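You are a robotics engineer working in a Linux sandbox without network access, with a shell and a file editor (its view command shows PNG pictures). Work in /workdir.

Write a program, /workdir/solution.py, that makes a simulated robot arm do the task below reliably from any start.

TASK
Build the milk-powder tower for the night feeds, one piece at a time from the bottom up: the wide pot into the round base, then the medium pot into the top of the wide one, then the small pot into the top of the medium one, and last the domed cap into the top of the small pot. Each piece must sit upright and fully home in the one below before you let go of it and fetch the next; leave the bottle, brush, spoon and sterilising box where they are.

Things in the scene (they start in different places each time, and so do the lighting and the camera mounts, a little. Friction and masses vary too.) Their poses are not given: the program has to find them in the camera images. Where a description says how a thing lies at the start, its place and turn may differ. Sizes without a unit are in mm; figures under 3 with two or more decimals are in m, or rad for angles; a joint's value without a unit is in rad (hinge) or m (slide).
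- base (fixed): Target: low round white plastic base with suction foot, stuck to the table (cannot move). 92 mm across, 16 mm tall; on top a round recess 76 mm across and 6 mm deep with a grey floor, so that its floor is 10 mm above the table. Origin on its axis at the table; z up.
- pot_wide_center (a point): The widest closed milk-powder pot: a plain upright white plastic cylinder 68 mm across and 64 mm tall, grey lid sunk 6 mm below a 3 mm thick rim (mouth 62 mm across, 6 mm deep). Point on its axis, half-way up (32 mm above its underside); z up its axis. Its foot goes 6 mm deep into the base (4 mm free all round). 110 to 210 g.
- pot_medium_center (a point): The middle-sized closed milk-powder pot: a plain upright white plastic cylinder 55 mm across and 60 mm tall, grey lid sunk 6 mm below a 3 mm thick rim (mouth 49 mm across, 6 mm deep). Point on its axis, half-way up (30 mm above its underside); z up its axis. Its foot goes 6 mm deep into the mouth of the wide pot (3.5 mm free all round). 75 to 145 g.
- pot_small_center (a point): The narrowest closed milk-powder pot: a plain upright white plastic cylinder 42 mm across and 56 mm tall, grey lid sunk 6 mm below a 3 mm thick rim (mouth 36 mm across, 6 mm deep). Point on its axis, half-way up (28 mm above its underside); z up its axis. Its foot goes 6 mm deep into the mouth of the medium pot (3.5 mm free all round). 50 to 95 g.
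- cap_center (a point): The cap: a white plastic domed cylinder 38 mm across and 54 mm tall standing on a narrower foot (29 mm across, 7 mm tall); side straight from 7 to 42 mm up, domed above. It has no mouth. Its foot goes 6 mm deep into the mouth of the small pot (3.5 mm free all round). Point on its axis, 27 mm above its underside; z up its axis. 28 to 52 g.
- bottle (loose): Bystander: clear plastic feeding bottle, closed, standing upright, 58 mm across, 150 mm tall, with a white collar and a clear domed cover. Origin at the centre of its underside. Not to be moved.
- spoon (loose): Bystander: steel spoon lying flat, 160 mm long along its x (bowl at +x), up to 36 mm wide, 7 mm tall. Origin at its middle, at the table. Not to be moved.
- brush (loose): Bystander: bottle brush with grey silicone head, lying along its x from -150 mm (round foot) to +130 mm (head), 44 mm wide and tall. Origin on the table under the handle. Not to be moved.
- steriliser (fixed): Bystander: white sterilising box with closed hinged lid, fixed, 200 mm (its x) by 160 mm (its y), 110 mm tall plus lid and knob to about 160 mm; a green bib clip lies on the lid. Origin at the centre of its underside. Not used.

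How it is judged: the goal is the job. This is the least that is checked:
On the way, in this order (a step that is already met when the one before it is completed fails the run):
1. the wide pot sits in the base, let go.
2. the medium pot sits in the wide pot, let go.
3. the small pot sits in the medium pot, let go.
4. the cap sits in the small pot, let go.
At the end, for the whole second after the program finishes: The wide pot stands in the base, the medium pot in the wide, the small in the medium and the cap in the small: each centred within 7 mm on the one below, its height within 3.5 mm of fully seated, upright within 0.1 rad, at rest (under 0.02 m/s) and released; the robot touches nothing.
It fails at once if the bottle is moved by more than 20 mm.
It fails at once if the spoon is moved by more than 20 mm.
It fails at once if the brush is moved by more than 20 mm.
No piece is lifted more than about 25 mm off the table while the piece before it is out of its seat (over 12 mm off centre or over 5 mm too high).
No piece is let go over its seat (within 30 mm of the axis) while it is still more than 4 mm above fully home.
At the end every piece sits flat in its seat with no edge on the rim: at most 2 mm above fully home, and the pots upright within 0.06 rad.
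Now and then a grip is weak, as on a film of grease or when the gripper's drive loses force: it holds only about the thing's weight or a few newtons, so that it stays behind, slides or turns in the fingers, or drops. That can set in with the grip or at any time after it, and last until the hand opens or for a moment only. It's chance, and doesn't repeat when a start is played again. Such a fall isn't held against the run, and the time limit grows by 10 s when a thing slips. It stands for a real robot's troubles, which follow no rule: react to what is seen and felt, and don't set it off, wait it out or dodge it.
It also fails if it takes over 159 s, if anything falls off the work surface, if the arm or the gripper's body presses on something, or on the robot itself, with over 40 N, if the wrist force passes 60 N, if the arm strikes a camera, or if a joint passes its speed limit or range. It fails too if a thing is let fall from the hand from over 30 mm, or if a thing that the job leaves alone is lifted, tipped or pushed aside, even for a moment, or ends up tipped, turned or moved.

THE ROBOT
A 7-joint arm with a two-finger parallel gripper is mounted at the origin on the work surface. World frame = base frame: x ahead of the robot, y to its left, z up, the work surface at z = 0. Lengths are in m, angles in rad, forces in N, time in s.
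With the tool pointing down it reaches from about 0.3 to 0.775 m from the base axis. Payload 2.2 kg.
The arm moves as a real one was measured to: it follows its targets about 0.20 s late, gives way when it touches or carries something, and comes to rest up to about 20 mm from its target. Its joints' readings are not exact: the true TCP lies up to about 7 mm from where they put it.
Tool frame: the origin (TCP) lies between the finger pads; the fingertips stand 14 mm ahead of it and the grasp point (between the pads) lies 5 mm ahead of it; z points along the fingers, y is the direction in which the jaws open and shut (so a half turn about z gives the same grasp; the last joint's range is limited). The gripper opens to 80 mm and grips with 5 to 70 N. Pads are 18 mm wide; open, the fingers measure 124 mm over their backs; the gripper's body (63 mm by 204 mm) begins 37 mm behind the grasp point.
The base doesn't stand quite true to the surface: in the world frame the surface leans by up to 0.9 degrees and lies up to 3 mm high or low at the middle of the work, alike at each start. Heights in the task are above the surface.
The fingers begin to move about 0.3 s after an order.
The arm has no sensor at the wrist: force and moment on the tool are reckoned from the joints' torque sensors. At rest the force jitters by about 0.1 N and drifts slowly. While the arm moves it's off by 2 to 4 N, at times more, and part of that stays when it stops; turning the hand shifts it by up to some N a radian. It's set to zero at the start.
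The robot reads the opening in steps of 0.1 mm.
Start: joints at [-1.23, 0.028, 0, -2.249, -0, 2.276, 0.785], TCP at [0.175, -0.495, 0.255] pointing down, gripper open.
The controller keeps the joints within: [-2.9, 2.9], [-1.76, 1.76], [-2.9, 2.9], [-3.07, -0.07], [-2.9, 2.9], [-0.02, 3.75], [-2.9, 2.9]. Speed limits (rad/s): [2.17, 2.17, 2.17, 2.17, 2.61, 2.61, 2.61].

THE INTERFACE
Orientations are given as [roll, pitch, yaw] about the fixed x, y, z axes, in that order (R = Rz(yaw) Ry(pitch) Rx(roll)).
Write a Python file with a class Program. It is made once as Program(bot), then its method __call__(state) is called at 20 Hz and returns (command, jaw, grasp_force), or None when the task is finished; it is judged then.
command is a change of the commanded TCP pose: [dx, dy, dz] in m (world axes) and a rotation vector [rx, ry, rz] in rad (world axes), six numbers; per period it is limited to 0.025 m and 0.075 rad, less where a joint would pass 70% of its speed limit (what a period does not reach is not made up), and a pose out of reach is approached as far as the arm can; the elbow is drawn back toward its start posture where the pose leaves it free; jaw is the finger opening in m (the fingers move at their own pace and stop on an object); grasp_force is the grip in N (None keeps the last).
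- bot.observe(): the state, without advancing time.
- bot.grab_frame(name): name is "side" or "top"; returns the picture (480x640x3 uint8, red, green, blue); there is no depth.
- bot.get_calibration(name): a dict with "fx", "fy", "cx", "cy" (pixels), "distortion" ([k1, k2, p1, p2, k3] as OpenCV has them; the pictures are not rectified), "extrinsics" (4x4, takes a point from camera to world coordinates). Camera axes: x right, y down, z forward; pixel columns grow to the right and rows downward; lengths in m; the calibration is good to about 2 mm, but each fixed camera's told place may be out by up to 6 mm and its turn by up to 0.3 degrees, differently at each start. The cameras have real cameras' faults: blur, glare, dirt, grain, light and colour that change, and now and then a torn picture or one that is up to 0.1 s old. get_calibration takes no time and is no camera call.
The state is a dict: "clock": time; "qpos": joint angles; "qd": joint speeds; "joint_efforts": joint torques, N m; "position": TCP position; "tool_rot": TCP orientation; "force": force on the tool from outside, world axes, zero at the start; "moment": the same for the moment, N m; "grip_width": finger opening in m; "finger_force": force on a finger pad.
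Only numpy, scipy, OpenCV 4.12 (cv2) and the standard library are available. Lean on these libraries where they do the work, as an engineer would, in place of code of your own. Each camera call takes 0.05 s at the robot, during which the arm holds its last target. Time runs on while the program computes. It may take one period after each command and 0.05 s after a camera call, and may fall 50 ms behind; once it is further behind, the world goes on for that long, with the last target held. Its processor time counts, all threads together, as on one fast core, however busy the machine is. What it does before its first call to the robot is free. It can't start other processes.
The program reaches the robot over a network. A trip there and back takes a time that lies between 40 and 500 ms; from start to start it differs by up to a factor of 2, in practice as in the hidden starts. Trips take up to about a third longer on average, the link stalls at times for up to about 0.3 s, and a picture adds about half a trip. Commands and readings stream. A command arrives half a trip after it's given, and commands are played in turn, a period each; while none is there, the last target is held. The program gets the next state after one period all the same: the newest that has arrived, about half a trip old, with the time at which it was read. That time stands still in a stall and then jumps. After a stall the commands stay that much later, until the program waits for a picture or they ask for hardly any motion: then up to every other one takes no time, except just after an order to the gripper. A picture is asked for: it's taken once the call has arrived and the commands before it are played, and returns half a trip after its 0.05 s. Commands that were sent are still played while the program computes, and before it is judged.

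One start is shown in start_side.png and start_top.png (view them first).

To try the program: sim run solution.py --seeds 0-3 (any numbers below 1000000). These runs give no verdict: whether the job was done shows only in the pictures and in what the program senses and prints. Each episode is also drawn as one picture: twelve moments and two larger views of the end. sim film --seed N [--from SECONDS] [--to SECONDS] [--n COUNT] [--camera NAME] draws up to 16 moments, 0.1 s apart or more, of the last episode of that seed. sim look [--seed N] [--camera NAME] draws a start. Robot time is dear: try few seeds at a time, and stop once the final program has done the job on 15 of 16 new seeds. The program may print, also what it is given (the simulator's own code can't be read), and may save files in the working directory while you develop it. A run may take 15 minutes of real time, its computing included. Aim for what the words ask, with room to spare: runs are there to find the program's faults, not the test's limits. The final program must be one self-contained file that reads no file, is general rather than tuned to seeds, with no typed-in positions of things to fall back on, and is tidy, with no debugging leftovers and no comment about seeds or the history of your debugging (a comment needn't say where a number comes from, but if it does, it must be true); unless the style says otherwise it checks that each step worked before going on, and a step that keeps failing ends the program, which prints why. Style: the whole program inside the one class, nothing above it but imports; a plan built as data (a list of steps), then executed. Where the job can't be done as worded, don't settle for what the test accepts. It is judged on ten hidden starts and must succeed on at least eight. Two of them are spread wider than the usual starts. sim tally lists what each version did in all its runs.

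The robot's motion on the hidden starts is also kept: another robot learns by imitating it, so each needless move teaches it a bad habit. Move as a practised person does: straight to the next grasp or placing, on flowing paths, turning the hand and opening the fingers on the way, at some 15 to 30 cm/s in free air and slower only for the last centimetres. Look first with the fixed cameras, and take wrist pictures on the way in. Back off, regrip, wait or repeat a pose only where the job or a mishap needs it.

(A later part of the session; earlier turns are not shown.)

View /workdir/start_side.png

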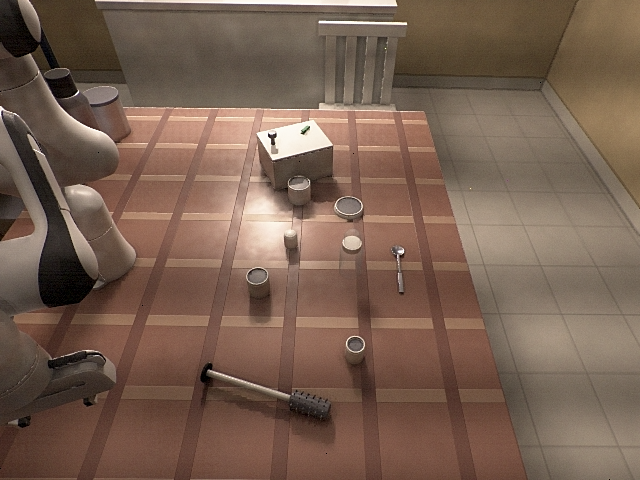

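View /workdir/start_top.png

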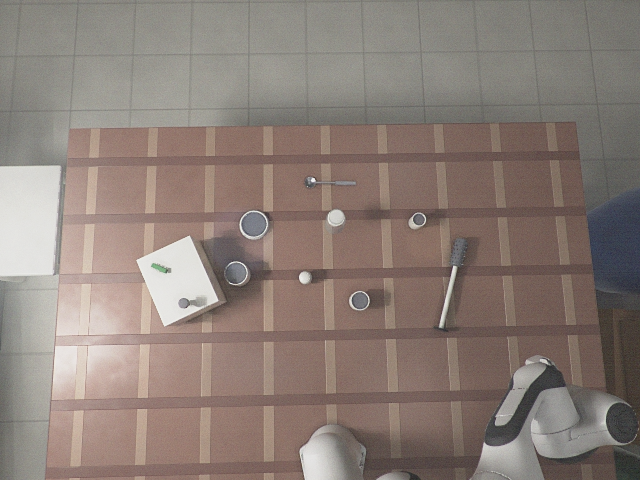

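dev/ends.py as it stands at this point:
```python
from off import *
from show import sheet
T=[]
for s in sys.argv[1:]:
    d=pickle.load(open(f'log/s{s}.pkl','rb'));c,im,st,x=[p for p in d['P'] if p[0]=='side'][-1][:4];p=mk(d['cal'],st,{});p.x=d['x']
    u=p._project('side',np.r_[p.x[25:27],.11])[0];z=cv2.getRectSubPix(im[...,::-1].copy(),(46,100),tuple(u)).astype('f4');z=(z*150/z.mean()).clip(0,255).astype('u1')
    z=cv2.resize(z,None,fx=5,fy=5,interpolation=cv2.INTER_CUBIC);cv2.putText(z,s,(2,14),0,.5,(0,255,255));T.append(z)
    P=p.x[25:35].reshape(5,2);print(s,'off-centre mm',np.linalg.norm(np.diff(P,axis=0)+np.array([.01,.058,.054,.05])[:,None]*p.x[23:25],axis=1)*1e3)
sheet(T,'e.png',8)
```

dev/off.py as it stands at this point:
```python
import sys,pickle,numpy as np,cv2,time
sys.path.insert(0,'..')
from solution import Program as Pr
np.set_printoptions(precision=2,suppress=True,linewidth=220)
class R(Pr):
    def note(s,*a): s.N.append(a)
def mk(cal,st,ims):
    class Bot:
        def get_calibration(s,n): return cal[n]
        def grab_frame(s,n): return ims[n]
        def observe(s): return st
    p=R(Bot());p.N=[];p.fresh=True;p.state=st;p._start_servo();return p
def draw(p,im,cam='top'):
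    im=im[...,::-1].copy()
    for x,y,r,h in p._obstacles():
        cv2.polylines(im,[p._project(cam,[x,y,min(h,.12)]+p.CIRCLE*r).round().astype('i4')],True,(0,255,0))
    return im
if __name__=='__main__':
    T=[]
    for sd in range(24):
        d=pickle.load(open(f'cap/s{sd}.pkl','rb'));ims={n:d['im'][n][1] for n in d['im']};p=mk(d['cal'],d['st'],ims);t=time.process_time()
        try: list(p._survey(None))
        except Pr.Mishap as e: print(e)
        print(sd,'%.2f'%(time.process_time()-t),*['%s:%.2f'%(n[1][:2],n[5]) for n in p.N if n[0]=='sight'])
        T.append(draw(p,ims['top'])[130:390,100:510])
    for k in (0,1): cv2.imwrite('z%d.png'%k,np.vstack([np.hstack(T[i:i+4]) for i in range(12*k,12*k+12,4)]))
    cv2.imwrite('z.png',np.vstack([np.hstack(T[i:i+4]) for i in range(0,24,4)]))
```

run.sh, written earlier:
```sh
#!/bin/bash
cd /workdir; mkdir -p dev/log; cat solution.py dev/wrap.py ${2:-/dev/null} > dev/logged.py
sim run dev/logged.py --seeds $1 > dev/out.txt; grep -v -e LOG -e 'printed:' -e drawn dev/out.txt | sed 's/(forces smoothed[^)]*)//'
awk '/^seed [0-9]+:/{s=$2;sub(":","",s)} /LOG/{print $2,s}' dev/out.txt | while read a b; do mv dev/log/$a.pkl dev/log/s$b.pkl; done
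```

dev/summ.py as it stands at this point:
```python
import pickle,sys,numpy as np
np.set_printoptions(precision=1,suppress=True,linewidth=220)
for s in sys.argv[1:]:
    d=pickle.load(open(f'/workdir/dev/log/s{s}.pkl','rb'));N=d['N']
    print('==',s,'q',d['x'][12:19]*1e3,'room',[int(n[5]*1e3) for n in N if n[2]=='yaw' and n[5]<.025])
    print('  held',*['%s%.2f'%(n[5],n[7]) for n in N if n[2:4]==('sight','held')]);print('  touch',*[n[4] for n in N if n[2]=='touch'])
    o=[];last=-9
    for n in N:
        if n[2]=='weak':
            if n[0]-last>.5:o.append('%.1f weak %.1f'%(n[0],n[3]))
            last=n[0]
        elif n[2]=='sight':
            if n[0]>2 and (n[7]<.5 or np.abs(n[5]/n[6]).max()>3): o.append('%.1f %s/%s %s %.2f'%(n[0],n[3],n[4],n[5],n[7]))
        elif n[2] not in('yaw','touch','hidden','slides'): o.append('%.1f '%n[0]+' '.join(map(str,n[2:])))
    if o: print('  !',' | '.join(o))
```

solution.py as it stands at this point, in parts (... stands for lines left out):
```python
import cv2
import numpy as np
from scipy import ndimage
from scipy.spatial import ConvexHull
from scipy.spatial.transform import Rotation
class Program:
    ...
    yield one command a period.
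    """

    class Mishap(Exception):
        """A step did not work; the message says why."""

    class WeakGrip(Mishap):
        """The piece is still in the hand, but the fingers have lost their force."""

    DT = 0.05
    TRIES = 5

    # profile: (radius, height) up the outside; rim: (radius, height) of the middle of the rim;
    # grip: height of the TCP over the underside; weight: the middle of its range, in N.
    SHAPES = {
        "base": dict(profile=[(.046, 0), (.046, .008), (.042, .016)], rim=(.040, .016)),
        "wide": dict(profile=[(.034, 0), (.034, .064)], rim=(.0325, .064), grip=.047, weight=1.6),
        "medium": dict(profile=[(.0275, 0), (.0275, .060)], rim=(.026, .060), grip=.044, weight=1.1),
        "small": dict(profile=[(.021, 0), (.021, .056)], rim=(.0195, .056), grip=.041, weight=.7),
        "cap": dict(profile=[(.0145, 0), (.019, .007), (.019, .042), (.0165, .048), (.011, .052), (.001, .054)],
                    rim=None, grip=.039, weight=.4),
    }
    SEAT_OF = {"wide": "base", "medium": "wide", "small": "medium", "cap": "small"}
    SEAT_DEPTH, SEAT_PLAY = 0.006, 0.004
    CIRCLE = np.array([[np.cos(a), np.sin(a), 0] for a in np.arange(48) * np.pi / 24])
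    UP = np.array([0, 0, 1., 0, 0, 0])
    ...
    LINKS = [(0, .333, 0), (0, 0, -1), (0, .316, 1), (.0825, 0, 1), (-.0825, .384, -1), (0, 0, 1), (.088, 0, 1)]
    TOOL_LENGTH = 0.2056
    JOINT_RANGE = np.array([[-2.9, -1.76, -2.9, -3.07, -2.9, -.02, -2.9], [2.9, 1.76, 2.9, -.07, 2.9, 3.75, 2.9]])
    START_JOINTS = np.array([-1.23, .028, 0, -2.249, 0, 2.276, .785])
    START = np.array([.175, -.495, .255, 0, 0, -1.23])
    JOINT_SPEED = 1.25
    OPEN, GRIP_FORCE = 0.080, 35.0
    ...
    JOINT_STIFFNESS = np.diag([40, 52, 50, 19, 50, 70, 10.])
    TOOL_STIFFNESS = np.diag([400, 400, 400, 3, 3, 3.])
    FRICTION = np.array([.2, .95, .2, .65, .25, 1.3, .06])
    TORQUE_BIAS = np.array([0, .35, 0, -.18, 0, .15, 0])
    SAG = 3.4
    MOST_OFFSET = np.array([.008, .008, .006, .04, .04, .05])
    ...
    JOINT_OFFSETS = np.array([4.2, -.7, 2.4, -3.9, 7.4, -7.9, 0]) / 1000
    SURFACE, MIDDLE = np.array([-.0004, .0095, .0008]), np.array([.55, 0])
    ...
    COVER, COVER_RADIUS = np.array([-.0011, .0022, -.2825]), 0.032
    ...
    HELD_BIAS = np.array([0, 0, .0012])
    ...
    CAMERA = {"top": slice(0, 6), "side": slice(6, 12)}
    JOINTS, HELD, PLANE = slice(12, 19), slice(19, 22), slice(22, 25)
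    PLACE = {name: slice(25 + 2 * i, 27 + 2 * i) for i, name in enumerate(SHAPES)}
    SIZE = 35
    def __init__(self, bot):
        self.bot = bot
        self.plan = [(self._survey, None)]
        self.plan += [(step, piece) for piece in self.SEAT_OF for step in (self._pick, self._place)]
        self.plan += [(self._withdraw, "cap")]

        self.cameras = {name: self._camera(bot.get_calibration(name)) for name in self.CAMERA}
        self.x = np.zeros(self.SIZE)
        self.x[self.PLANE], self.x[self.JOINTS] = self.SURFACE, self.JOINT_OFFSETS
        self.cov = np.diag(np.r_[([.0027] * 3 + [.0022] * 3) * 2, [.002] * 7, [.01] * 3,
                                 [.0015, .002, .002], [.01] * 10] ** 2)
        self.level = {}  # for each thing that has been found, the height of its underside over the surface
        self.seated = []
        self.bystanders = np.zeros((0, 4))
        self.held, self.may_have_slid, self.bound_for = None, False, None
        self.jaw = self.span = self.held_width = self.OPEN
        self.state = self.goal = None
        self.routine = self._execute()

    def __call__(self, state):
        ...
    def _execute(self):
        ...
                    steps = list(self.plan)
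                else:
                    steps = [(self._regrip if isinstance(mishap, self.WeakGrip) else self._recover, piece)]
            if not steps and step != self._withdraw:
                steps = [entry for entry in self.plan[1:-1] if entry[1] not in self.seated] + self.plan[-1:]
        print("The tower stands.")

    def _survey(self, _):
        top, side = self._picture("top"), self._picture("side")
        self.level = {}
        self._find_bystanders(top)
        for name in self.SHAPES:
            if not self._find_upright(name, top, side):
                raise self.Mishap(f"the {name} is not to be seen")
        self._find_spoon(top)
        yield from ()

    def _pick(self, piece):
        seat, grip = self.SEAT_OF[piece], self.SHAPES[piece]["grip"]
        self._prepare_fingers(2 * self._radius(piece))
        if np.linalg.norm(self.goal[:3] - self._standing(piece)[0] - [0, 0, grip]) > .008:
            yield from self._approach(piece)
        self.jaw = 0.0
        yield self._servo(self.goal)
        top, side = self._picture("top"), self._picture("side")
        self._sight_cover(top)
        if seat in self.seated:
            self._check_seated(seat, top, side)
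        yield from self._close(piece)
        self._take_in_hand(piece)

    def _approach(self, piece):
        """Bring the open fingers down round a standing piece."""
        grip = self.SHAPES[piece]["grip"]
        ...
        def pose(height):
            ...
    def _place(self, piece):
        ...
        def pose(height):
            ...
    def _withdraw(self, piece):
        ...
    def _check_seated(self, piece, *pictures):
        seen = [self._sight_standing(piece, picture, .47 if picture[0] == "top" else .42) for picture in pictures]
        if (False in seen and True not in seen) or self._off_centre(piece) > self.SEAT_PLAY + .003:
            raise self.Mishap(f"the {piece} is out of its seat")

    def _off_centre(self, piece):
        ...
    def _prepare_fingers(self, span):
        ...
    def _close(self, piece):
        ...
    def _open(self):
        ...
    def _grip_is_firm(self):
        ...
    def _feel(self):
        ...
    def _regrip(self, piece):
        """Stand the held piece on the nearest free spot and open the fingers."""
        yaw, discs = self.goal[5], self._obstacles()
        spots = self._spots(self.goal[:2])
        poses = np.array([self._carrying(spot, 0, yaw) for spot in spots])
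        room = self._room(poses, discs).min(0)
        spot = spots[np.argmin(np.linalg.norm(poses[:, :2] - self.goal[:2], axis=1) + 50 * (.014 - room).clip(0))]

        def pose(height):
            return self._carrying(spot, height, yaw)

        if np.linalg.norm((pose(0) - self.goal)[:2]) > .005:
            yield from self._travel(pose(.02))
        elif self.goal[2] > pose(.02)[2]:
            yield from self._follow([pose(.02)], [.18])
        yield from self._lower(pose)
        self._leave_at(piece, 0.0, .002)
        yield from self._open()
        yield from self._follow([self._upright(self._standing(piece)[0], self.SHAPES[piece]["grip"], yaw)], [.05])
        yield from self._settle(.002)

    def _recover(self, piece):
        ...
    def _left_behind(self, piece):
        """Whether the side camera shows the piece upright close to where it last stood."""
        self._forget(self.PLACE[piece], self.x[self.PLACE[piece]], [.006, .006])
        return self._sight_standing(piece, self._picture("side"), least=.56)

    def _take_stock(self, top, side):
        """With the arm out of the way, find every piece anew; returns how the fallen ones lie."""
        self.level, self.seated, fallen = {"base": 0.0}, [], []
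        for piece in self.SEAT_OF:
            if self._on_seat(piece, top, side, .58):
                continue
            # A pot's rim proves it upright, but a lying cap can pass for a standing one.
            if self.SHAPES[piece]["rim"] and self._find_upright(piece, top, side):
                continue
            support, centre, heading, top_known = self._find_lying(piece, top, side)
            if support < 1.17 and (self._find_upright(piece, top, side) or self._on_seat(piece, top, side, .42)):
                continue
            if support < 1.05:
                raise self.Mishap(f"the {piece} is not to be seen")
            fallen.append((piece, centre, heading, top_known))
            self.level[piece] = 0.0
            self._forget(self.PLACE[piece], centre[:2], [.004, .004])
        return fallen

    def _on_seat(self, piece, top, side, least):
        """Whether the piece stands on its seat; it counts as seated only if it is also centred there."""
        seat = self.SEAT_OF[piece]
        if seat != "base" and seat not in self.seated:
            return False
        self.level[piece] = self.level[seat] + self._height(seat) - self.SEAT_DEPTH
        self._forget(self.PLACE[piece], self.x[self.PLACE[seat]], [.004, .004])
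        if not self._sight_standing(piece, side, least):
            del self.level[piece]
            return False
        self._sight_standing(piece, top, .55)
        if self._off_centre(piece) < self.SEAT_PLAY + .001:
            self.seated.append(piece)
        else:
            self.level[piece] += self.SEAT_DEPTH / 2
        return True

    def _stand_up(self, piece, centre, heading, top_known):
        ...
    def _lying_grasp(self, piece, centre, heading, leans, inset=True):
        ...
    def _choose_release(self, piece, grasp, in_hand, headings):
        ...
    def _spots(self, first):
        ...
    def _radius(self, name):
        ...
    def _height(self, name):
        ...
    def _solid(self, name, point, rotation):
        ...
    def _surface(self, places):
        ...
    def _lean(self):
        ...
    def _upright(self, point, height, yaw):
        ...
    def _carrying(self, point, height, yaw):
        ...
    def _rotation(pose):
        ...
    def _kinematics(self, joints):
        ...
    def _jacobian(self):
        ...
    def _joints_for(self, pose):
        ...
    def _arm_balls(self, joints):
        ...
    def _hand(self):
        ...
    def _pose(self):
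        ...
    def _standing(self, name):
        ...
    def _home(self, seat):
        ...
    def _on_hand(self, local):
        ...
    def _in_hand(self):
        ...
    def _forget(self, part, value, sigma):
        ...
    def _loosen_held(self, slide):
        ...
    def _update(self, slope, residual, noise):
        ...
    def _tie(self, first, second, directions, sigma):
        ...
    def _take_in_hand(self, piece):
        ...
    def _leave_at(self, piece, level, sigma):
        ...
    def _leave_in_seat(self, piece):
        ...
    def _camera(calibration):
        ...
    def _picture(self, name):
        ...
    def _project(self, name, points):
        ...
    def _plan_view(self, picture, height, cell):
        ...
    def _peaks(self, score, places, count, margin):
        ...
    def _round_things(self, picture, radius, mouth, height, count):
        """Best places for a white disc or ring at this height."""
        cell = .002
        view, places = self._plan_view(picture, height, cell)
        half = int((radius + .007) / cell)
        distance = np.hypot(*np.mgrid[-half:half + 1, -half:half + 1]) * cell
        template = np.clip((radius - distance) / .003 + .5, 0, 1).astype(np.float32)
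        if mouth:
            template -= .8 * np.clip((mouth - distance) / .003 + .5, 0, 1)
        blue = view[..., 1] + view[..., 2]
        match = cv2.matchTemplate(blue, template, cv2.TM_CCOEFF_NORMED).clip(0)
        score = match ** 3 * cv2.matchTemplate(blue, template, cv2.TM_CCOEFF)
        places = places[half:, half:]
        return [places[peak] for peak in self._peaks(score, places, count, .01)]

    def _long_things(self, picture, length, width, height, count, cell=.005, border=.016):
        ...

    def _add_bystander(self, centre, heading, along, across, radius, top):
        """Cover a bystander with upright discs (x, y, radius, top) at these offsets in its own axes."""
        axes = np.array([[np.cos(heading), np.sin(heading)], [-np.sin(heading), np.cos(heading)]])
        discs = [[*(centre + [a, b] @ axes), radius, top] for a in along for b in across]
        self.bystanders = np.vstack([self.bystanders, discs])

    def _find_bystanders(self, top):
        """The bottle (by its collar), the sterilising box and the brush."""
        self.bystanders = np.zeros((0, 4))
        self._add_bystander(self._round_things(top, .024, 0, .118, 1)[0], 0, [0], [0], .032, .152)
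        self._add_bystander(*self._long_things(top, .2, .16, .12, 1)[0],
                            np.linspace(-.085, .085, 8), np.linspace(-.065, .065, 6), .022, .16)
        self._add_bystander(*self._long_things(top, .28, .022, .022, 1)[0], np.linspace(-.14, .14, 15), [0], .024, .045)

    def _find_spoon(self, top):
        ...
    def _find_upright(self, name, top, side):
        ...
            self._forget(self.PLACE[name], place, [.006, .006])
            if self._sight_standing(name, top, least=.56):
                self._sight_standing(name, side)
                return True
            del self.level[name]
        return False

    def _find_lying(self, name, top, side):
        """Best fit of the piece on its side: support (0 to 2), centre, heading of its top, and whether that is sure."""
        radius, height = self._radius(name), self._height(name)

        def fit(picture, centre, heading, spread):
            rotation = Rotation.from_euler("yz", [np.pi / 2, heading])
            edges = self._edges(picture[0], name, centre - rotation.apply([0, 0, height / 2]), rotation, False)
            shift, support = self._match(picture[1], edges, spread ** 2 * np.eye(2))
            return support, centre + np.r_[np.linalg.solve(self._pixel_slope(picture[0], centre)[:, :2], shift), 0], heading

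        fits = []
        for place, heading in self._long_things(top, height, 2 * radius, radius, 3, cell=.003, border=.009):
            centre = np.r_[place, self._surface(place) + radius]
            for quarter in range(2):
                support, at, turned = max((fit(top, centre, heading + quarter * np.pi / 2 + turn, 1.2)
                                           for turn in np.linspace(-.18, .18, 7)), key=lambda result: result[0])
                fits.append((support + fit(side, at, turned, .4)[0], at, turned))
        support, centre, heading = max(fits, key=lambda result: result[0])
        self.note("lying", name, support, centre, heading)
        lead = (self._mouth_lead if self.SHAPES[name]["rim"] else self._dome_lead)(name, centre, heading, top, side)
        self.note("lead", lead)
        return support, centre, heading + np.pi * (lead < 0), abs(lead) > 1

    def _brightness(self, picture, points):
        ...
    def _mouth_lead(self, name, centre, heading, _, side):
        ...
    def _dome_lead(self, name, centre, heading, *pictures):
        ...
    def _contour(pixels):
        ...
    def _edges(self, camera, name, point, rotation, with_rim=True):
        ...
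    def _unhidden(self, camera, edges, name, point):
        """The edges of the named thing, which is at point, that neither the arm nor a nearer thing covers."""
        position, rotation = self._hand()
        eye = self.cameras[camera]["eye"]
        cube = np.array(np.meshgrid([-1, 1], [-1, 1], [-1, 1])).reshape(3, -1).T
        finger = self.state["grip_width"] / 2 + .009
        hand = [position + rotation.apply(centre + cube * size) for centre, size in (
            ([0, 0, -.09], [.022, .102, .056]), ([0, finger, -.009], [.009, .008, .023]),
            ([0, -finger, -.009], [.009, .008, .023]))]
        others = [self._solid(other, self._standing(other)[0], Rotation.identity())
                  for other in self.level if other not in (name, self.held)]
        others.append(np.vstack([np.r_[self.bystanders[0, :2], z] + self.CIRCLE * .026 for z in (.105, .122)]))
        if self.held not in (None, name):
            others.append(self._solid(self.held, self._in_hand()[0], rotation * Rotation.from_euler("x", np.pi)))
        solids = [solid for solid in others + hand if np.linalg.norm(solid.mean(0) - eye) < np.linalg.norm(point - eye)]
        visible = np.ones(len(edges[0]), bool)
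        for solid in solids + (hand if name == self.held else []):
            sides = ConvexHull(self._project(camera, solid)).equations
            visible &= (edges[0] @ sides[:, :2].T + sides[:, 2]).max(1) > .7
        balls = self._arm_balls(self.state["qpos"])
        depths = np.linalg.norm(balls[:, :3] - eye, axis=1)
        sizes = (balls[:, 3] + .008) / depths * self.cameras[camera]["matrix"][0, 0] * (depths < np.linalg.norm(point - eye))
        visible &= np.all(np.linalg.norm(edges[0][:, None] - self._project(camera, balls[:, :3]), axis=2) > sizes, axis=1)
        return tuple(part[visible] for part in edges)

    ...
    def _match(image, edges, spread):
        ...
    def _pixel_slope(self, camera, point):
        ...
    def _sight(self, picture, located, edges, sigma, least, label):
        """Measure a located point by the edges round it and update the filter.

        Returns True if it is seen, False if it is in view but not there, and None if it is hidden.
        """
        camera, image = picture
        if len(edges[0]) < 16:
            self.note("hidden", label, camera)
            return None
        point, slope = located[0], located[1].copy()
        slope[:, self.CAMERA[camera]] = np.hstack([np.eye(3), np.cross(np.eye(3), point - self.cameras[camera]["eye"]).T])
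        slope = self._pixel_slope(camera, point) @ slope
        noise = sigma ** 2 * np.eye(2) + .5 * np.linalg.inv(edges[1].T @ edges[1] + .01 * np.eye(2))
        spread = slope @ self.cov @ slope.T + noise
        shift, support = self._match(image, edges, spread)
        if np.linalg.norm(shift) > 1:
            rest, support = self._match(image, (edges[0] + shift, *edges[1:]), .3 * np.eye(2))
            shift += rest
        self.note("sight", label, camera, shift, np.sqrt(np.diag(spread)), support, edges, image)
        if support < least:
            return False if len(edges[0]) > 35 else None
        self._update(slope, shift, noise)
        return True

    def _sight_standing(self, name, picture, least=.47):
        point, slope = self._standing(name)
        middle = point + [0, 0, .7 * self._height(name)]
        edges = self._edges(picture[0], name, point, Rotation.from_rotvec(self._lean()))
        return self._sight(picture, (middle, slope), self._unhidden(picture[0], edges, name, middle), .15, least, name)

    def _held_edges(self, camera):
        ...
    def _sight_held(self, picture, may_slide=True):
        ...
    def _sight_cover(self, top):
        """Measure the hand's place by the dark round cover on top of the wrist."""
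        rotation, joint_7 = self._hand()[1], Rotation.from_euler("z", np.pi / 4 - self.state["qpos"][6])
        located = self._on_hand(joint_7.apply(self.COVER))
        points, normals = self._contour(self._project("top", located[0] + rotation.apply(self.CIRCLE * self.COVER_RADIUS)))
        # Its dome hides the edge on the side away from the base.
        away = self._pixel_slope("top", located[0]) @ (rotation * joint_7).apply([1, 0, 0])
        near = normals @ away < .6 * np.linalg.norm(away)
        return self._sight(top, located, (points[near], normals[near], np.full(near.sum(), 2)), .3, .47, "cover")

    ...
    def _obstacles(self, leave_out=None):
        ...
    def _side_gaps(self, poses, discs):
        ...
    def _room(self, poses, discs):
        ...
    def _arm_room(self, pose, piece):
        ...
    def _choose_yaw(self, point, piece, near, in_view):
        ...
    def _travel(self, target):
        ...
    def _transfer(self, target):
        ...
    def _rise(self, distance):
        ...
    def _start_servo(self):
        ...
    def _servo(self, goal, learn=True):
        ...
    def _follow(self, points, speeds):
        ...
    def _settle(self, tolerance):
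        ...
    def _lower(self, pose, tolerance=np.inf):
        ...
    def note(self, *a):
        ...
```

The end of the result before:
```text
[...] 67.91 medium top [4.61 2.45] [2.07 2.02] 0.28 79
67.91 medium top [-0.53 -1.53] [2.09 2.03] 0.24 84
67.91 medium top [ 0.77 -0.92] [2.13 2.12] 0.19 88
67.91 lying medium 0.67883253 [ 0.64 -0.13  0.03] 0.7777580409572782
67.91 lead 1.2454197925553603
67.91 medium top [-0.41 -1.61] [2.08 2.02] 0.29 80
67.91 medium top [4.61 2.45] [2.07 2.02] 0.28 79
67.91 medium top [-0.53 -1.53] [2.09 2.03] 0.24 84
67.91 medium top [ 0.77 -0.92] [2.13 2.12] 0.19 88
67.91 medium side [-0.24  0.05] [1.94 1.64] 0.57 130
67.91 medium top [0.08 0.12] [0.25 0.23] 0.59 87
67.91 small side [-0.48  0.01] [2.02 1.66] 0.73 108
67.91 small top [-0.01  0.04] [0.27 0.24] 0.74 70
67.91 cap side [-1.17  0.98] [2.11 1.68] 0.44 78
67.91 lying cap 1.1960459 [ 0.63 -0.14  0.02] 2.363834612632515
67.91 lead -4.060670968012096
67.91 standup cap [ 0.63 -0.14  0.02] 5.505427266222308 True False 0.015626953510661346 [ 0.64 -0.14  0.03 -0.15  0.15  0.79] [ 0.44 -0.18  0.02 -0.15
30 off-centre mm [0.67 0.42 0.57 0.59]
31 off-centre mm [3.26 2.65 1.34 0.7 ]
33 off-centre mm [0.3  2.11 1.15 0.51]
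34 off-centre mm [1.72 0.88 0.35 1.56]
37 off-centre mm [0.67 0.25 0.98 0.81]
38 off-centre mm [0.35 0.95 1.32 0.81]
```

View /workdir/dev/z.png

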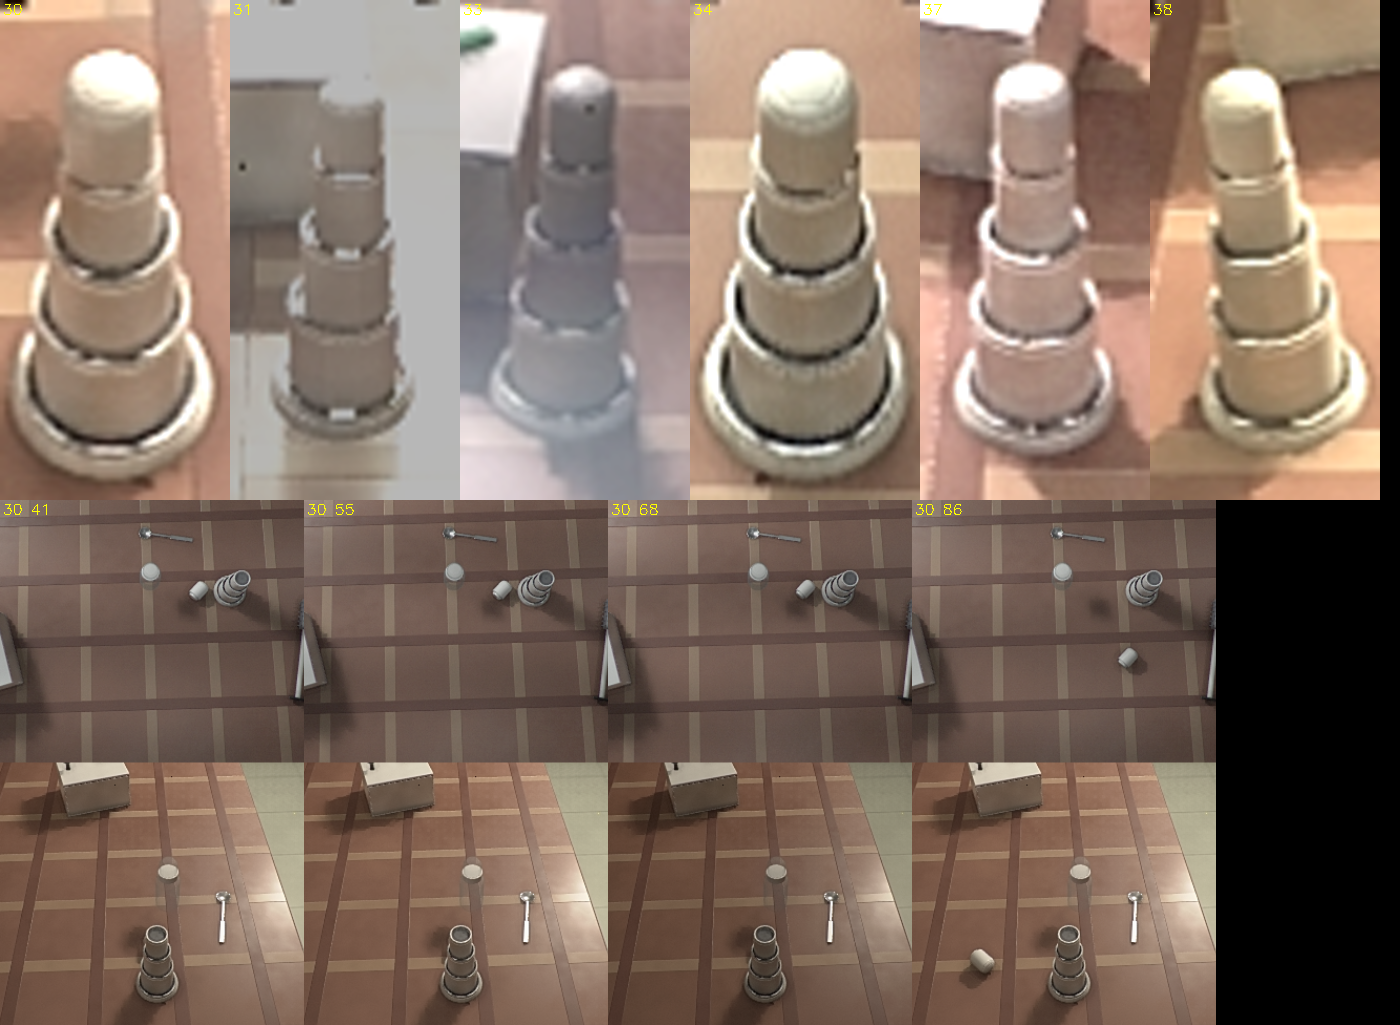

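```bash
cd /workdir; python3 - <<'E'
s=open('solution.py').read()
def rep(a,b,n=1):
    global s
    assert s.count(a)==n,(a,s.count(a))
    s=s.replace(a,b)
rep('''            shift, support = self._match(picture[1], edges, spread ** 2 * np.eye(2))
''','''            if picture is side:
                edges = self._unhidden("side", edges, name, centre)
                if len(edges[0]) < 25:
                    return None, centre, heading
            shift, support = self._match(picture[1], edges, spread ** 2 * np.eye(2))
''')
rep("fits.append((support + fit(side, at, turned, .4)[0], at, turned))","fits.append((support + (fit(side, at, turned, .4)[0] or support), at, turned))")
rep('''        self.level, self.seated, fallen = {"base": 0.0}, [], []
''','''        last_seated = {piece: self.x[self.PLACE[piece]].copy() for piece in self.seated}
        self.level, self.seated, fallen = {"base": 0.0}, [], []
''')
rep("self._on_seat(piece, top, side, .58)","self._on_seat(piece, last_seated, top, side, .52 if piece in last_seated else .58)")
rep("self._on_seat(piece, top, side, .42)):","self._on_seat(piece, last_seated, top, side, .46)):")
rep("def _on_seat(self, piece, top, side, least):","def _on_seat(self, piece, last_seated, top, side, least):")
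rep('''        self._forget(self.PLACE[piece], self.x[self.PLACE[seat]], [.004, .004])
''','''        sigma = .001 if piece in last_seated else .004
        self._forget(self.PLACE[piece], last_seated.get(piece, self._home(seat)[0][:2]), [sigma, sigma])
''')
rep('''            if support < 1.17 and (self._find_upright(piece, top, side) or self._on_seat(piece, last_seated, top, side, .46)):
''','''            if support < 1.17 and (self._find_upright(piece, top, side)
                                   or self._on_seat(piece, last_seated, top, side, .4 if piece in last_seated else .47)):
''')
rep('''        self._take_in_hand(piece)

''','''        self._take_in_hand(piece)
        if self.level[piece] > 0:
            raise self.PoorGrip(f"the {piece} was taken askew off the rim")

''')
s=s.replace("WeakGrip","PoorGrip").replace("The piece is still in the hand, but the fingers have lost their force.","The piece is still in the hand, but must be set down and gripped anew.")
rep("50 * (.014 - room)","50 * (.009 - room)")
rep("spot = spots[np.argmin(","spot = spots[np.argmin(")
rep("room = self._room(poses, discs).min(0)","room = self._room(poses, discs).min(0) - np.r_[0, np.full(len(spots) - 1, .012)]")
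open('solution.py','w').write(s)
E
cat > dev/rim.py <<'E'
class Program(Program):
    placing=False
    def _place(s,piece):
        s.placing=True
        try: yield from super()._place(piece)
        finally: s.placing=False
    def _carrying(s,point,height,yaw):
        k=list(s.SEAT_OF).index(s.held);a=((k+s.id)%4)*np.pi/2
        return super()._carrying(point+s.placing*.0057*np.array([np.cos(a),np.sin(a),0]),height,yaw)
E
dev/run.sh 39-40 dev/rim.py; cd dev; python3 summ.py 39 40; python3 ends.py 39 40
```

View /workdir/dev/e.png

```text
seed 39: ran (3.8 s, 1.23 s of it while the program computed)
  peaks : {'wrist_N': 0.07, 'joint_speed': 0.0}
    At 0.2 s: the small is not to be seen.
    At 0.7 s: the small is not to be seen.
    At 1.2 s: the small is not to be seen.
    At 1.7 s: the small is not to be seen.
    Stopped after 5 failures of one step: the small is not to be seen.
seed 40: ran (40.08 s, 0.34 s of it while the program computed)
  peaks : {'wrist_N': 9.79, 'joint_speed': 0.39}
    The tower stands.
2 run
== 39 q [ 4.2 -0.7  2.4 -3.9  7.4 -7.9  0. ] room []
  held
  touch
  ! 2.2 small/top [4.7 2.1] 0.48 | 2.2 small/top [ 3.3 -0.3] 0.21 | 2.2 small/top [-0.6 -0.4] 0.17
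== 40 q [ 3.1  0.5  1.2 -6.   8.2 -8.2  0. ] room [21]
  held [-0.6 -0. ]0.60 [ 0.3 -0.1]0.49 [ 0.  -0.2]0.64 [0.1 0.2]0.61 [-0.2 -0.7]0.65
  touch [ 4.  -0.8  0.1] [1.1 5.6 4.9] [0.3 4.7 0.1] [-4.2  0.7 -0.1] [ 0.8 -6.  -0.4]
  ! 15.6 held/side [ 0.3 -0.1] 0.49
39 off-centre mm [168.58 245.6  460.83 687.99]
40 off-centre mm [3.82 5.2  4.15 5.3 ]
```

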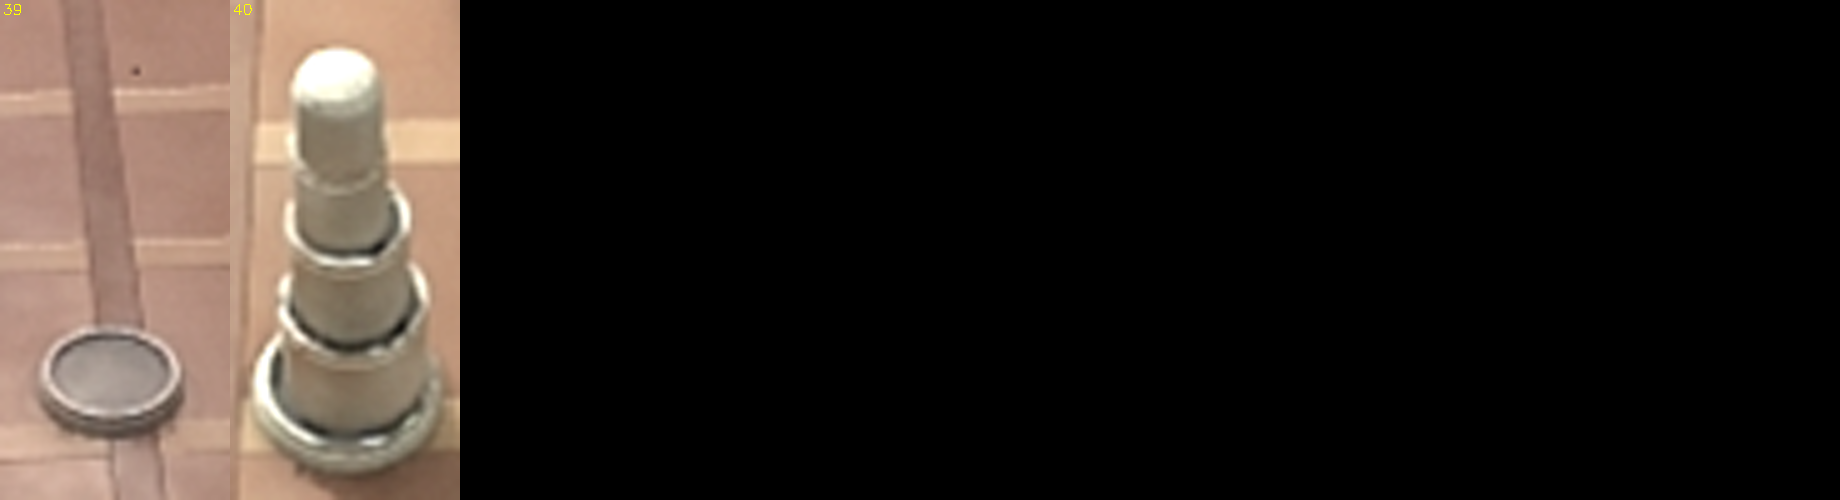

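```bash
cd /workdir/dev; python3 show.py 39 2>/dev/null | head -12; cat > o39.py <<'E'
from off import *
d=pickle.load(open('log/s39.pkl','rb'));P=d['P'];ims={'top':P[0][1],'side':P[1][1]};p=mk(d['cal'],P[1][2],ims)
try: list(p._survey(None))
except Exception as e: print(e)
cv2.imwrite('z1.png',cv2.resize(np.hstack([draw(p,ims['top'])[130:400,100:510],ims['side'][130:400,100:510,::-1]]),None,fx=2.2,fy=2.2))
E
python3 o39.py
```

View /workdir/dev/z1.png

```text
0.23 base top [ 0.27 -0.09] [2.39 2.35] 0.66 126
0.23 base side [0.77 0.96] [1.73 1.54] 0.72 112
0.23 wide top [ 0.07 -0.59] [2.28 2.2 ] 0.67 90
0.23 wide side [ 0.26 -0.37] [0.41 0.35] 0.74 115
0.23 medium top [ 0.47 -0.33] [2.18 2.12] 0.69 78
0.23 medium side [-0.06 -0.38] [0.46 0.43] 0.72 108
0.23 small top [-0.43  0.03] [2.15 2.12] 0.55 60
0.23 small top [5.07 1.93] [2.31 2.36] 0.49 20
0.23 small top [ 3.4  -0.37] [2.17 2.15] 0.22 64
0.23 small top [-0.47 -0.58] [2.21 2.2 ] 0.16 69
0.74 base top [ 0.05 -0.2 ] [2.12 2.05] 0.66 126
0.74 base side [-0.02  0.16] [0.31 0.26] 0.73 112
the small is not to be seen
```

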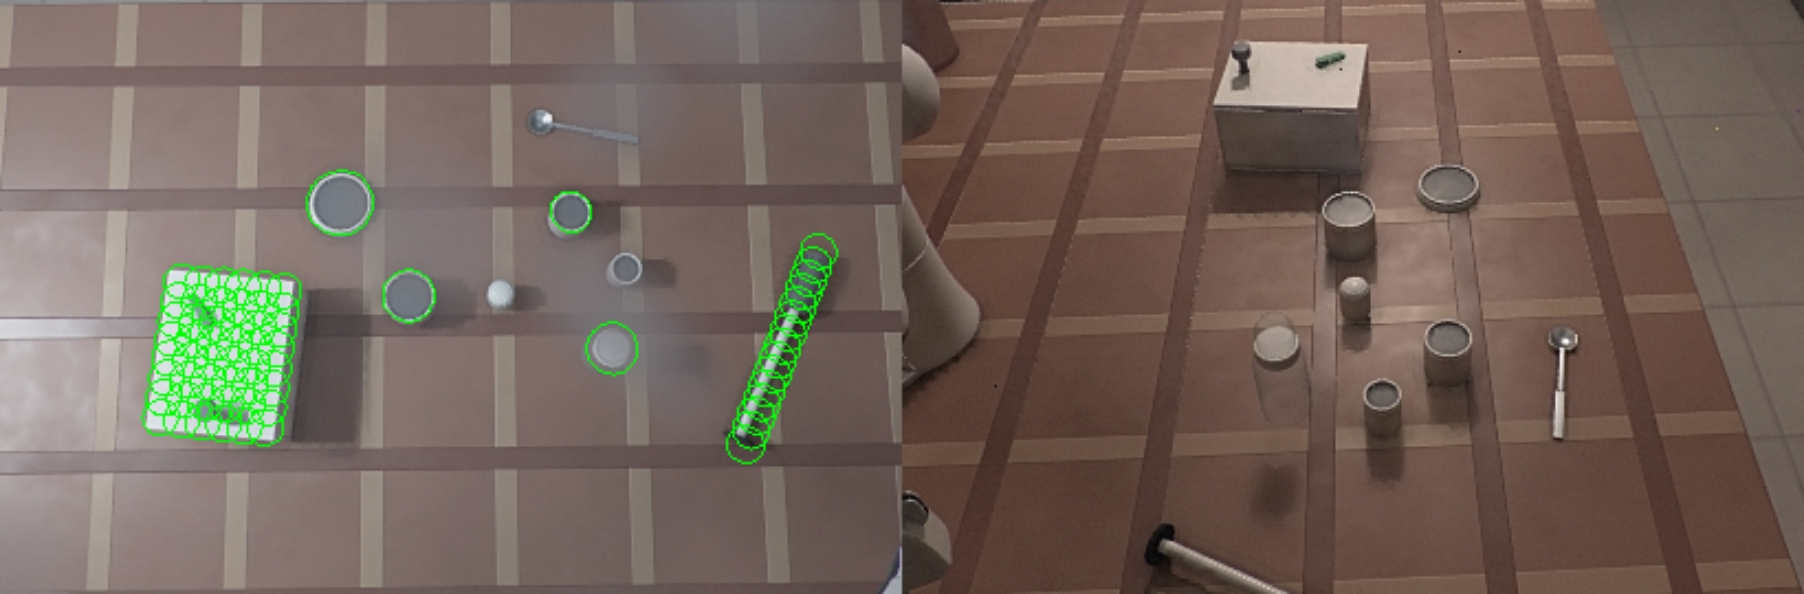

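```bash
cd /workdir/dev; cat > collar.py <<'E'
from off import *
import itertools
D=[]
for sd in range(0,24,2):
    d=pickle.load(open(f'cap/s{sd}.pkl','rb'));ims={n:d['im'][n][1] for n in d['im']};p=mk(d['cal'],d['st'],ims);list(p._survey(None));D.append((p,ims))
o=[]
for r,z0,z1 in itertools.product((.021,.023,.025),(.098,.104,.11,.116),(.112,.118,.124,.13)):
    if z1<=z0: continue
    q=[]
    for p,ims in D:
        c=np.r_[p.bystanders[0,:2],0];pts=np.vstack([p.CIRCLE*r+[0,0,z] for z in(z0,z1)]);row=[]
        for cam,sp in(('top',2),('side',.3)):
            e=p._contour(p._project(cam,c+pts));sh,s=p._match(ims[cam],(*e,np.zeros(len(e[0]),int)),sp*np.eye(2));c[:2]+=np.linalg.solve(p._pixel_slope(cam,c+[0,0,z1])[:,:2],sh);row+=[s,sh[1]]
        q.append(row)
    o.append((np.mean(q,0)[[0,2]].sum(),r,z0,z1,np.mean(q,0)))
for a in sorted(o,key=lambda a:-a[0])[:5]: print(a)
E
OMP_NUM_THREADS=1 python3 collar.py
```

```text
(np.float64(1.4153679807980857), 0.025, 0.11, 0.112, array([ 0.77, -0.33,  0.65, -0.33]))
(np.float64(1.4021756500005722), 0.023, 0.116, 0.118, array([0.62, 0.16, 0.79, 1.6 ]))
(np.float64(1.366703137755394), 0.023, 0.11, 0.112, array([ 0.6 , -0.11,  0.77, -0.06]))
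(np.float64(1.359731838107109), 0.025, 0.116, 0.118, array([ 0.76, -0.06,  0.6 ,  1.29]))
(np.float64(1.2852396816015244), 0.025, 0.098, 0.112, array([ 0.71, -0.64,  0.57,  0.25]))
```

```bash
cd /workdir; python3 - <<'E'
s=open('solution.py').read()
def rep(a,b,n=1):
    global s
    assert s.count(a)==n,(a,s.count(a))
    s=s.replace(a,b)
def sect(a,b,new):
    global s
    i=s.index(a);j=s.index(b,i);s=s[:i]+new+s[j:]
rep('''    SHAPES = {
''','''    SHAPES = {
        "bottle's collar": dict(profile=[(.025, .104), (.0235, .113)], rim=None, rough=True),
''')
rep('''    # grip: height of the TCP over the underside; weight: the middle of its range, in N.
''','''    # grip: height of the TCP over the underside; weight: the middle of its range, in N;
    # rough: the shape is known only roughly.
''')
rep("SIZE = 35","SIZE = 25 + 2 * len(SHAPES)")
rep("[.01] * 10]","[.01] * 2 * len(self.SHAPES)]")
sect("    def _survey","    def _pick",'''    def _survey(self, _):
        """Find everything, and cover the bystanders with upright discs for the hand to keep clear of."""
        top, side = self._picture("top"), self._picture("side")
        self.level, self.bystanders = {}, np.zeros((0, 4))
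        box = self._long_things(top, .2, .16, .12, 1)[0]
        self._add_bystander(*box, np.linspace(-.085, .085, 8), np.linspace(-.065, .065, 6), .022, .16)
        brush = self._long_things(top, .28, .022, .022, 1)[0]
        self._add_bystander(*brush, np.linspace(-.14, .14, 15), [0], .024, .045)
        for name in self.SHAPES:
            if not self._find_upright(name, top, side, .4):
                raise self.Mishap(f"the {name} is not to be seen")
        self._add_bystander(self.x[self.PLACE["bottle's collar"]], 0, [0], [0], .032, .152)
        spoon = self._long_things(top, .16, .012, .004, 1, border=.01)[0]
        self._add_bystander(*spoon, np.linspace(-.075, .075, 7), [0], .02, .008)
        yield from ()

''')
sect("    def _find_bystanders","    def _find_lying",'''    def _find_upright(self, name, top, side, least):
        """Search the table for a thing that stands upright, taking the place that both cameras support best."""
        rim, radius, height = self.SHAPES[name]["rim"], self._radius(name), self._height(name)
        disc = (rim[0] + .0015, rim[0] - .0015, height) if rim else (radius, 0, self.SHAPES[name]["profile"][1][1])
        if name == "cap":
            disc = radius, 0, height - .012
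        before = self.x, self.cov, self.goal
        best, found = least, None
        for place in (place for picture in (top, side) for place in self._round_things(picture, *disc, 5)):
            self.x, self.cov, self.level[name] = before[0].copy(), before[1].copy(), 0.0
            self._forget(self.PLACE[name], place, [.006, .006])
            supports = [self._sight_standing(name, picture, .35) for picture in (top, side)]
            support = np.mean([.45 if value is None else value for value in supports])
            if support > best:
                best, found = support, (self.x, self.cov, self.goal)
            self.x, self.cov, self.goal = before
            del self.level[name]
            if best > .62:
                break
        self.note("found", name, best)
        if found:
            (self.x, self.cov, self.goal), self.level[name] = found, 0.0
        return found is not None

''')
rep('''        disc = (rim[0] + .0015, rim[0] - .0015, height) if rim else (radius, 0, self.SHAPES[name]["profile"][1][1])
        if name == "cap":
            disc = radius, 0, height - .012
''','''        disc = (rim[0] + .0015, rim[0] - .0015, height) if rim else (radius, 0, height - .006)
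''')
rep("score = match ** 3 * cv2.matchTemplate(blue, template, cv2.TM_CCOEFF)","score = match ** 4 * np.sqrt(cv2.matchTemplate(blue, template, cv2.TM_CCOEFF).clip(0))")
rep('''        others.append(np.vstack([np.r_[self.bystanders[0, :2], z] + self.CIRCLE * .026 for z in (.105, .122)]))
''','')
rep('''        """Measure a located point by the edges round it and update the filter.

        Returns True if it is seen, False if it is in view but not there, and None if it is hidden.
        """''','''        """Measure a located point by the edges round it, and update the filter if their support is at least least.

        Returns the support, or None if too little of the thing is in view to tell.
        """''')
rep('''        if support < least:
            return False if len(edges[0]) > 35 else None
        self._update(slope, shift, noise)
        return True
''','''        if support >= least:
            self._update(slope, shift, noise)
        return support if support >= least or len(edges[0]) > 35 else None
''')
rep('''        return self._sight(picture, (middle, slope), self._unhidden(picture[0], edges, name, middle), .15, least, name)
''','''        sigma = 1.5 if self.SHAPES[name].get("rough") else .15
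        return self._sight(picture, (middle, slope), self._unhidden(picture[0], edges, name, middle), sigma, least, name)

    def _is_seen(self, name, picture, least):
        return (self._sight_standing(name, picture, least) or 0) >= least
''')
rep("middle = point + [0, 0, .7 * self._height(name)]","middle = point + [0, 0, self._height(name) - .015]")
rep('return self._sight_standing(piece, self._picture("side"), least=.56)','return self._is_seen(piece, self._picture("side"), .56)')
rep("if not self._sight_standing(piece, side, least):","if not self._is_seen(piece, side, least):")
sect("        seen = [self._sight_standing","            raise",'''        supports = [self._sight_standing(piece, picture) for picture in pictures]
        support = max((value for value in supports if value is not None), default=1)
        if support < .38 or self._off_centre(piece) > self.SEAT_PLAY + .003:
''')
rep('''self.level, self.seated, fallen = {"base": 0.0}, [], []''','''self.level, self.seated, fallen = {name: 0.0 for name in self.SHAPES if name not in self.SEAT_OF}, [], []''')
rep('''and self._find_upright(piece, top, side):''','''and self._find_upright(piece, top, side, .55):''')
rep("(self._find_upright(piece, top, side)\n","(self._find_upright(piece, top, side, .52)\n")
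rep("np.full(near.sum(), 2)), .3, .47,","np.full(near.sum(), 2)), .3, .33,")
open('solution.py','w').write(s)
E
cd dev; sed -i 's/p.x\[25:27\]/p.x[27:29]/; s/p.x\[25:35\]/p.x[27:37]/' ends.py; sed -i "s/'hidden','slides'/'hidden','slides','found'/" summ.py
cat > smudge.py <<'E'
from off import *
import glob
from multiprocessing import Pool
def data():
    for sd in range(24):
        d=pickle.load(open(f'cap/s{sd}.pkl','rb'));yield sd,d['cal'],d['st'],{n:d['im'][n][1] for n in d['im']}
    for sd in range(24,41):
        d=pickle.load(open(f'log/s{sd}.pkl','rb'));P=d['P'];yield sd,d['cal'],P[1][2],{'top':P[0][1],'side':P[1][1]}
def smudge(im,u,rg):
    y,x=np.mgrid[:480,:640];m=np.exp(-((x-u[0])**2+(y-u[1])**2)/2/rg.uniform(25,60)**2)[...,None];f=im.astype('f4')
    f=f*(1-.8*m)+.8*m*cv2.GaussianBlur(f,(0,0),2.);a=rg.uniform(.3,.6)*m
    return (f*(1-a)+a*f.mean()*1.25+rg.normal(0,2,f.shape)).clip(0,255).astype('u1')
def job(a):
    sd,cal,st,ims=a;rg=np.random.default_rng(sd);p=mk(cal,st,ims);t=time.process_time();list(p._survey(None));t=time.process_time()-t
    o='%d %.2f %s'%(sd,t,[int(n[2]*100) for n in p.N if n[0]=='found'])
    for k in range(6):
        cam=('top','top','side')[k%3];i=rg.integers(6);u=p._project(cam,np.r_[p.x[25+2*i:27+2*i],.06])[0]+rg.normal(0,8,2)
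        q=mk(cal,st,dict(ims,**{cam:smudge(ims[cam],u,rg)}))
        try:
            list(q._survey(None));e=np.abs(q.x[25:]-p.x[25:]).max()*1e3;b=[np.abs(q.bystanders[s,:2].mean(0)-p.bystanders[s,:2].mean(0)).max() for s in(slice(0,48),slice(48,63),slice(64,71))]
            o+=' | %d %.0f'%(100*min(n[2] for n in q.N if n[0]=='found'),e)+(' BAD %s %d'%(cam,i) if e>4 else '')+(' BY%d'%np.argmax(b) if max(b)>.03 else '')
        except Pr.Mishap as e: o+=' | FAIL %s %s'%(cam,e)
    return o
print('\n'.join(Pool(4).map(job,list(data()))))
E
OMP_NUM_THREADS=1 python3 smudge.py
```

```text
0 0.35 [63, 70, 72, 68, 78, 70] | 58 1 | 58 1 BY2 | 61 3 | 58 1 | 54 3 | 61 1
1 0.31 [66, 74, 78, 75, 74, 72] | 61 2 BY2 | 59 2 BY2 | 60 1 | 62 0 BY2 | 59 2 BY2 | 65 2
2 0.33 [65, 70, 74, 69, 68, 75] | 62 0 | 59 3 | 58 0 | 61 0 | 62 0 | 62 0
3 0.35 [67, 68, 70, 75, 73, 68] | 61 2 | 54 2 | 61 0 | 58 0 | 55 0 | 59 1
4 0.31 [63, 69, 70, 78, 74, 75] | 63 0 | 63 0 | 57 0 | 62 0 | 63 0 | 62 0
5 0.33 [68, 74, 73, 67, 68, 75] | 62 0 | 62 0 | 57 1 | 62 0 | 59 4 | 65 2
6 0.34 [66, 73, 74, 71, 70, 67] | 64 0 | 57 8 BAD top 3 BY2 | 62 1 | 56 0 BY2 | 64 1 | 64 1
7 0.32 [64, 72, 70, 72, 75, 68] | 58 0 | 62 0 | 64 0 | 62 0 | 61 0 | 58 3
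8 0.34 [66, 70, 73, 74, 69, 76] | 55 2 BY2 | 59 0 | 61 0 | 62 0 | 62 1 | 62 0
9 0.35 [63, 69, 69, 73, 68, 70] | 52 4 BAD top 2 BY2 | 57 4 BAD top 5 | 56 1 | 53 5 BAD top 1 BY2 | 59 1 | 56 3
10 0.34 [63, 70, 70, 72, 73, 63] | 63 0 | 53 6 BAD top 5 | 60 6 BAD side 5 | 62 1 | 55 1 | 61 1
11 0.45 [59, 70, 70, 71, 71, 77] | 51 0 | 49 0 | 57 0 | 59 0 | 58 0 | 58 0
12 0.33 [64, 77, 74, 73, 70, 74] | 61 3 | 59 4 BY2 | 65 3 | 58 4 BY2 | 59 4 BY2 | 65 3
13 0.33 [66, 73, 73, 81, 75, 78] | 66 0 | 66 0 | 64 0 | 64 0 | 61 0 | 62 0
14 0.33 [66, 74, 74, 71, 69, 68] | 53 2 | 55 0 | 62 0 | 64 0 | 58 0 | 61 0
15 0.35 [67, 72, 69, 64, 66, 81] | 62 0 | 55 0 | 64 0 | 55 1 | 58 1 | 62 0
16 0.32 [68, 72, 67, 69, 74, 72] | 59 1 | 57 0 | 63 1 | 63 0 | 58 0 | 63 0
17 0.32 [62, 71, 69, 72, 70, 73] | 60 0 BY2 | 51 0 BY2 | 57 0 | 57 1 | 51 1 | 60 1
18 0.32 [64, 70, 75, 70, 68, 77] | 64 0 | 61 1 | 59 0 | 59 5 BAD top 5 | 55 4 BAD top 3 | 62 1
19 0.36 [67, 71, 71, 78, 71, 77] | 65 0 | 64 0 | 61 1 | 63 0 | 56 1 BY2 | 64 0
20 0.33 [69, 67, 71, 67, 73, 75] | 63 0 | 59 0 | 61 0 | 61 0 | 58 0 | 61 0
21 0.37 [63, 71, 75, 74, 77, 73] | 63 0 | 61 1 | 59 0 | 56 1 | 61 0 | 63 0
22 0.33 [63, 74, 73, 73, 67, 81] | 60 1 | 59 1 BY2 | 62 0 | 60 1 BY2 | 61 0 BY2 | 62 1
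23 0.33 [69, 73, 72, 81, 73, 74] | 56 2 | 61 1 | 65 0 | 63 0 BY1 | 63 0 BY1 | 61 0
24 0.34 [67, 74, 75, 78, 79, 74] | 62 0 | 59 2 | 66 0 | 52 0 | 64 0 | 64 0
25 0.34 [62, 71, 77, 71, 65, 67] | 59 6 BAD top 3 BY2 | 54 6 BAD top 0 BY2 | 56 3 | 57 1 | 58 7 BAD top 1 BY2 | 61 1
26 0.46 [61, 71, 63, 72, 66, 76] | 59 1 | 55 0 | 52 2 | 56 0 | 58 0 | 52 0
27 0.34 [67, 71, 75, 71, 69, 70] | 53 2 | 58 0 | 58 0 | 60 3 BY2 | 61 0 | 58 0
28 0.33 [64, 70, 79, 74, 76, 73] | 64 0 | 62 0 | 64 0 | 52 1 | 62 0 | 60 1
29 0.34 [63, 68, 73, 67, 71, 75] | 63 0 | 54 2 | 56 2 | 53 2 BY2 | 60 2 | 63 0
30 0.33 [65, 72, 70, 70, 68, 72] | 51 3 BY2 | 62 0 BY2 | 58 0 | 57 0 | 65 0 | 60 3
31 0.34 [62, 67, 77, 70, 72, 72] | 55 3 | 61 3 | 55 4 | 63 4 | 55 4 BY2 | 60 4
32 0.33 [65, 65, 69, 74, 73, 71] | 57 0 | 54 1 | 59 1 | 51 0 | 52 1 | 61 1
33 0.33 [66, 70, 70, 81, 71, 68] | 56 1 | 55 1 | 59 2 | 59 1 | 55 1 | 61 2
34 0.33 [63, 68, 70, 73, 66, 76] | 52 8 BAD top 0 | 47 1 BY2 | 60 1 | 60 9 BAD top 2 BY2 | 62 0 BY2 | 59 8 BAD side 4
35 0.40 [62, 68, 69, 75, 72, 72] | 52 0 BY2 | 55 1 | 56 0 | 56 0 | 62 1 | 57 1
36 0.33 [70, 71, 73, 71, 65, 67] | 61 0 | 63 0 | 61 0 | 55 0 | 58 0 | 63 0
37 0.44 [62, 72, 72, 74, 73, 77] | 51 0 | 57 0 | 62 0 | 57 0 | 58 1 | 62 0
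38 0.37 [65, 72, 69, 71, 69, 78] | 61 0 | 58 1 | 60 0 | 59 1 | 62 0 | 59 1
39 0.45 [55, 68, 71, 70, 63, 67] | 51 1 | 50 1 BY2 | 54 1 | 46 202 BAD top 0 BY2 | 46 0 | 56 0
40 0.53 [64, 70, 76, 72, 61, 76] | 61 0 BY2 | 50 0 | 56 0 | 47 0 | 54 8 BAD top 0 BY2 | 51 3
```

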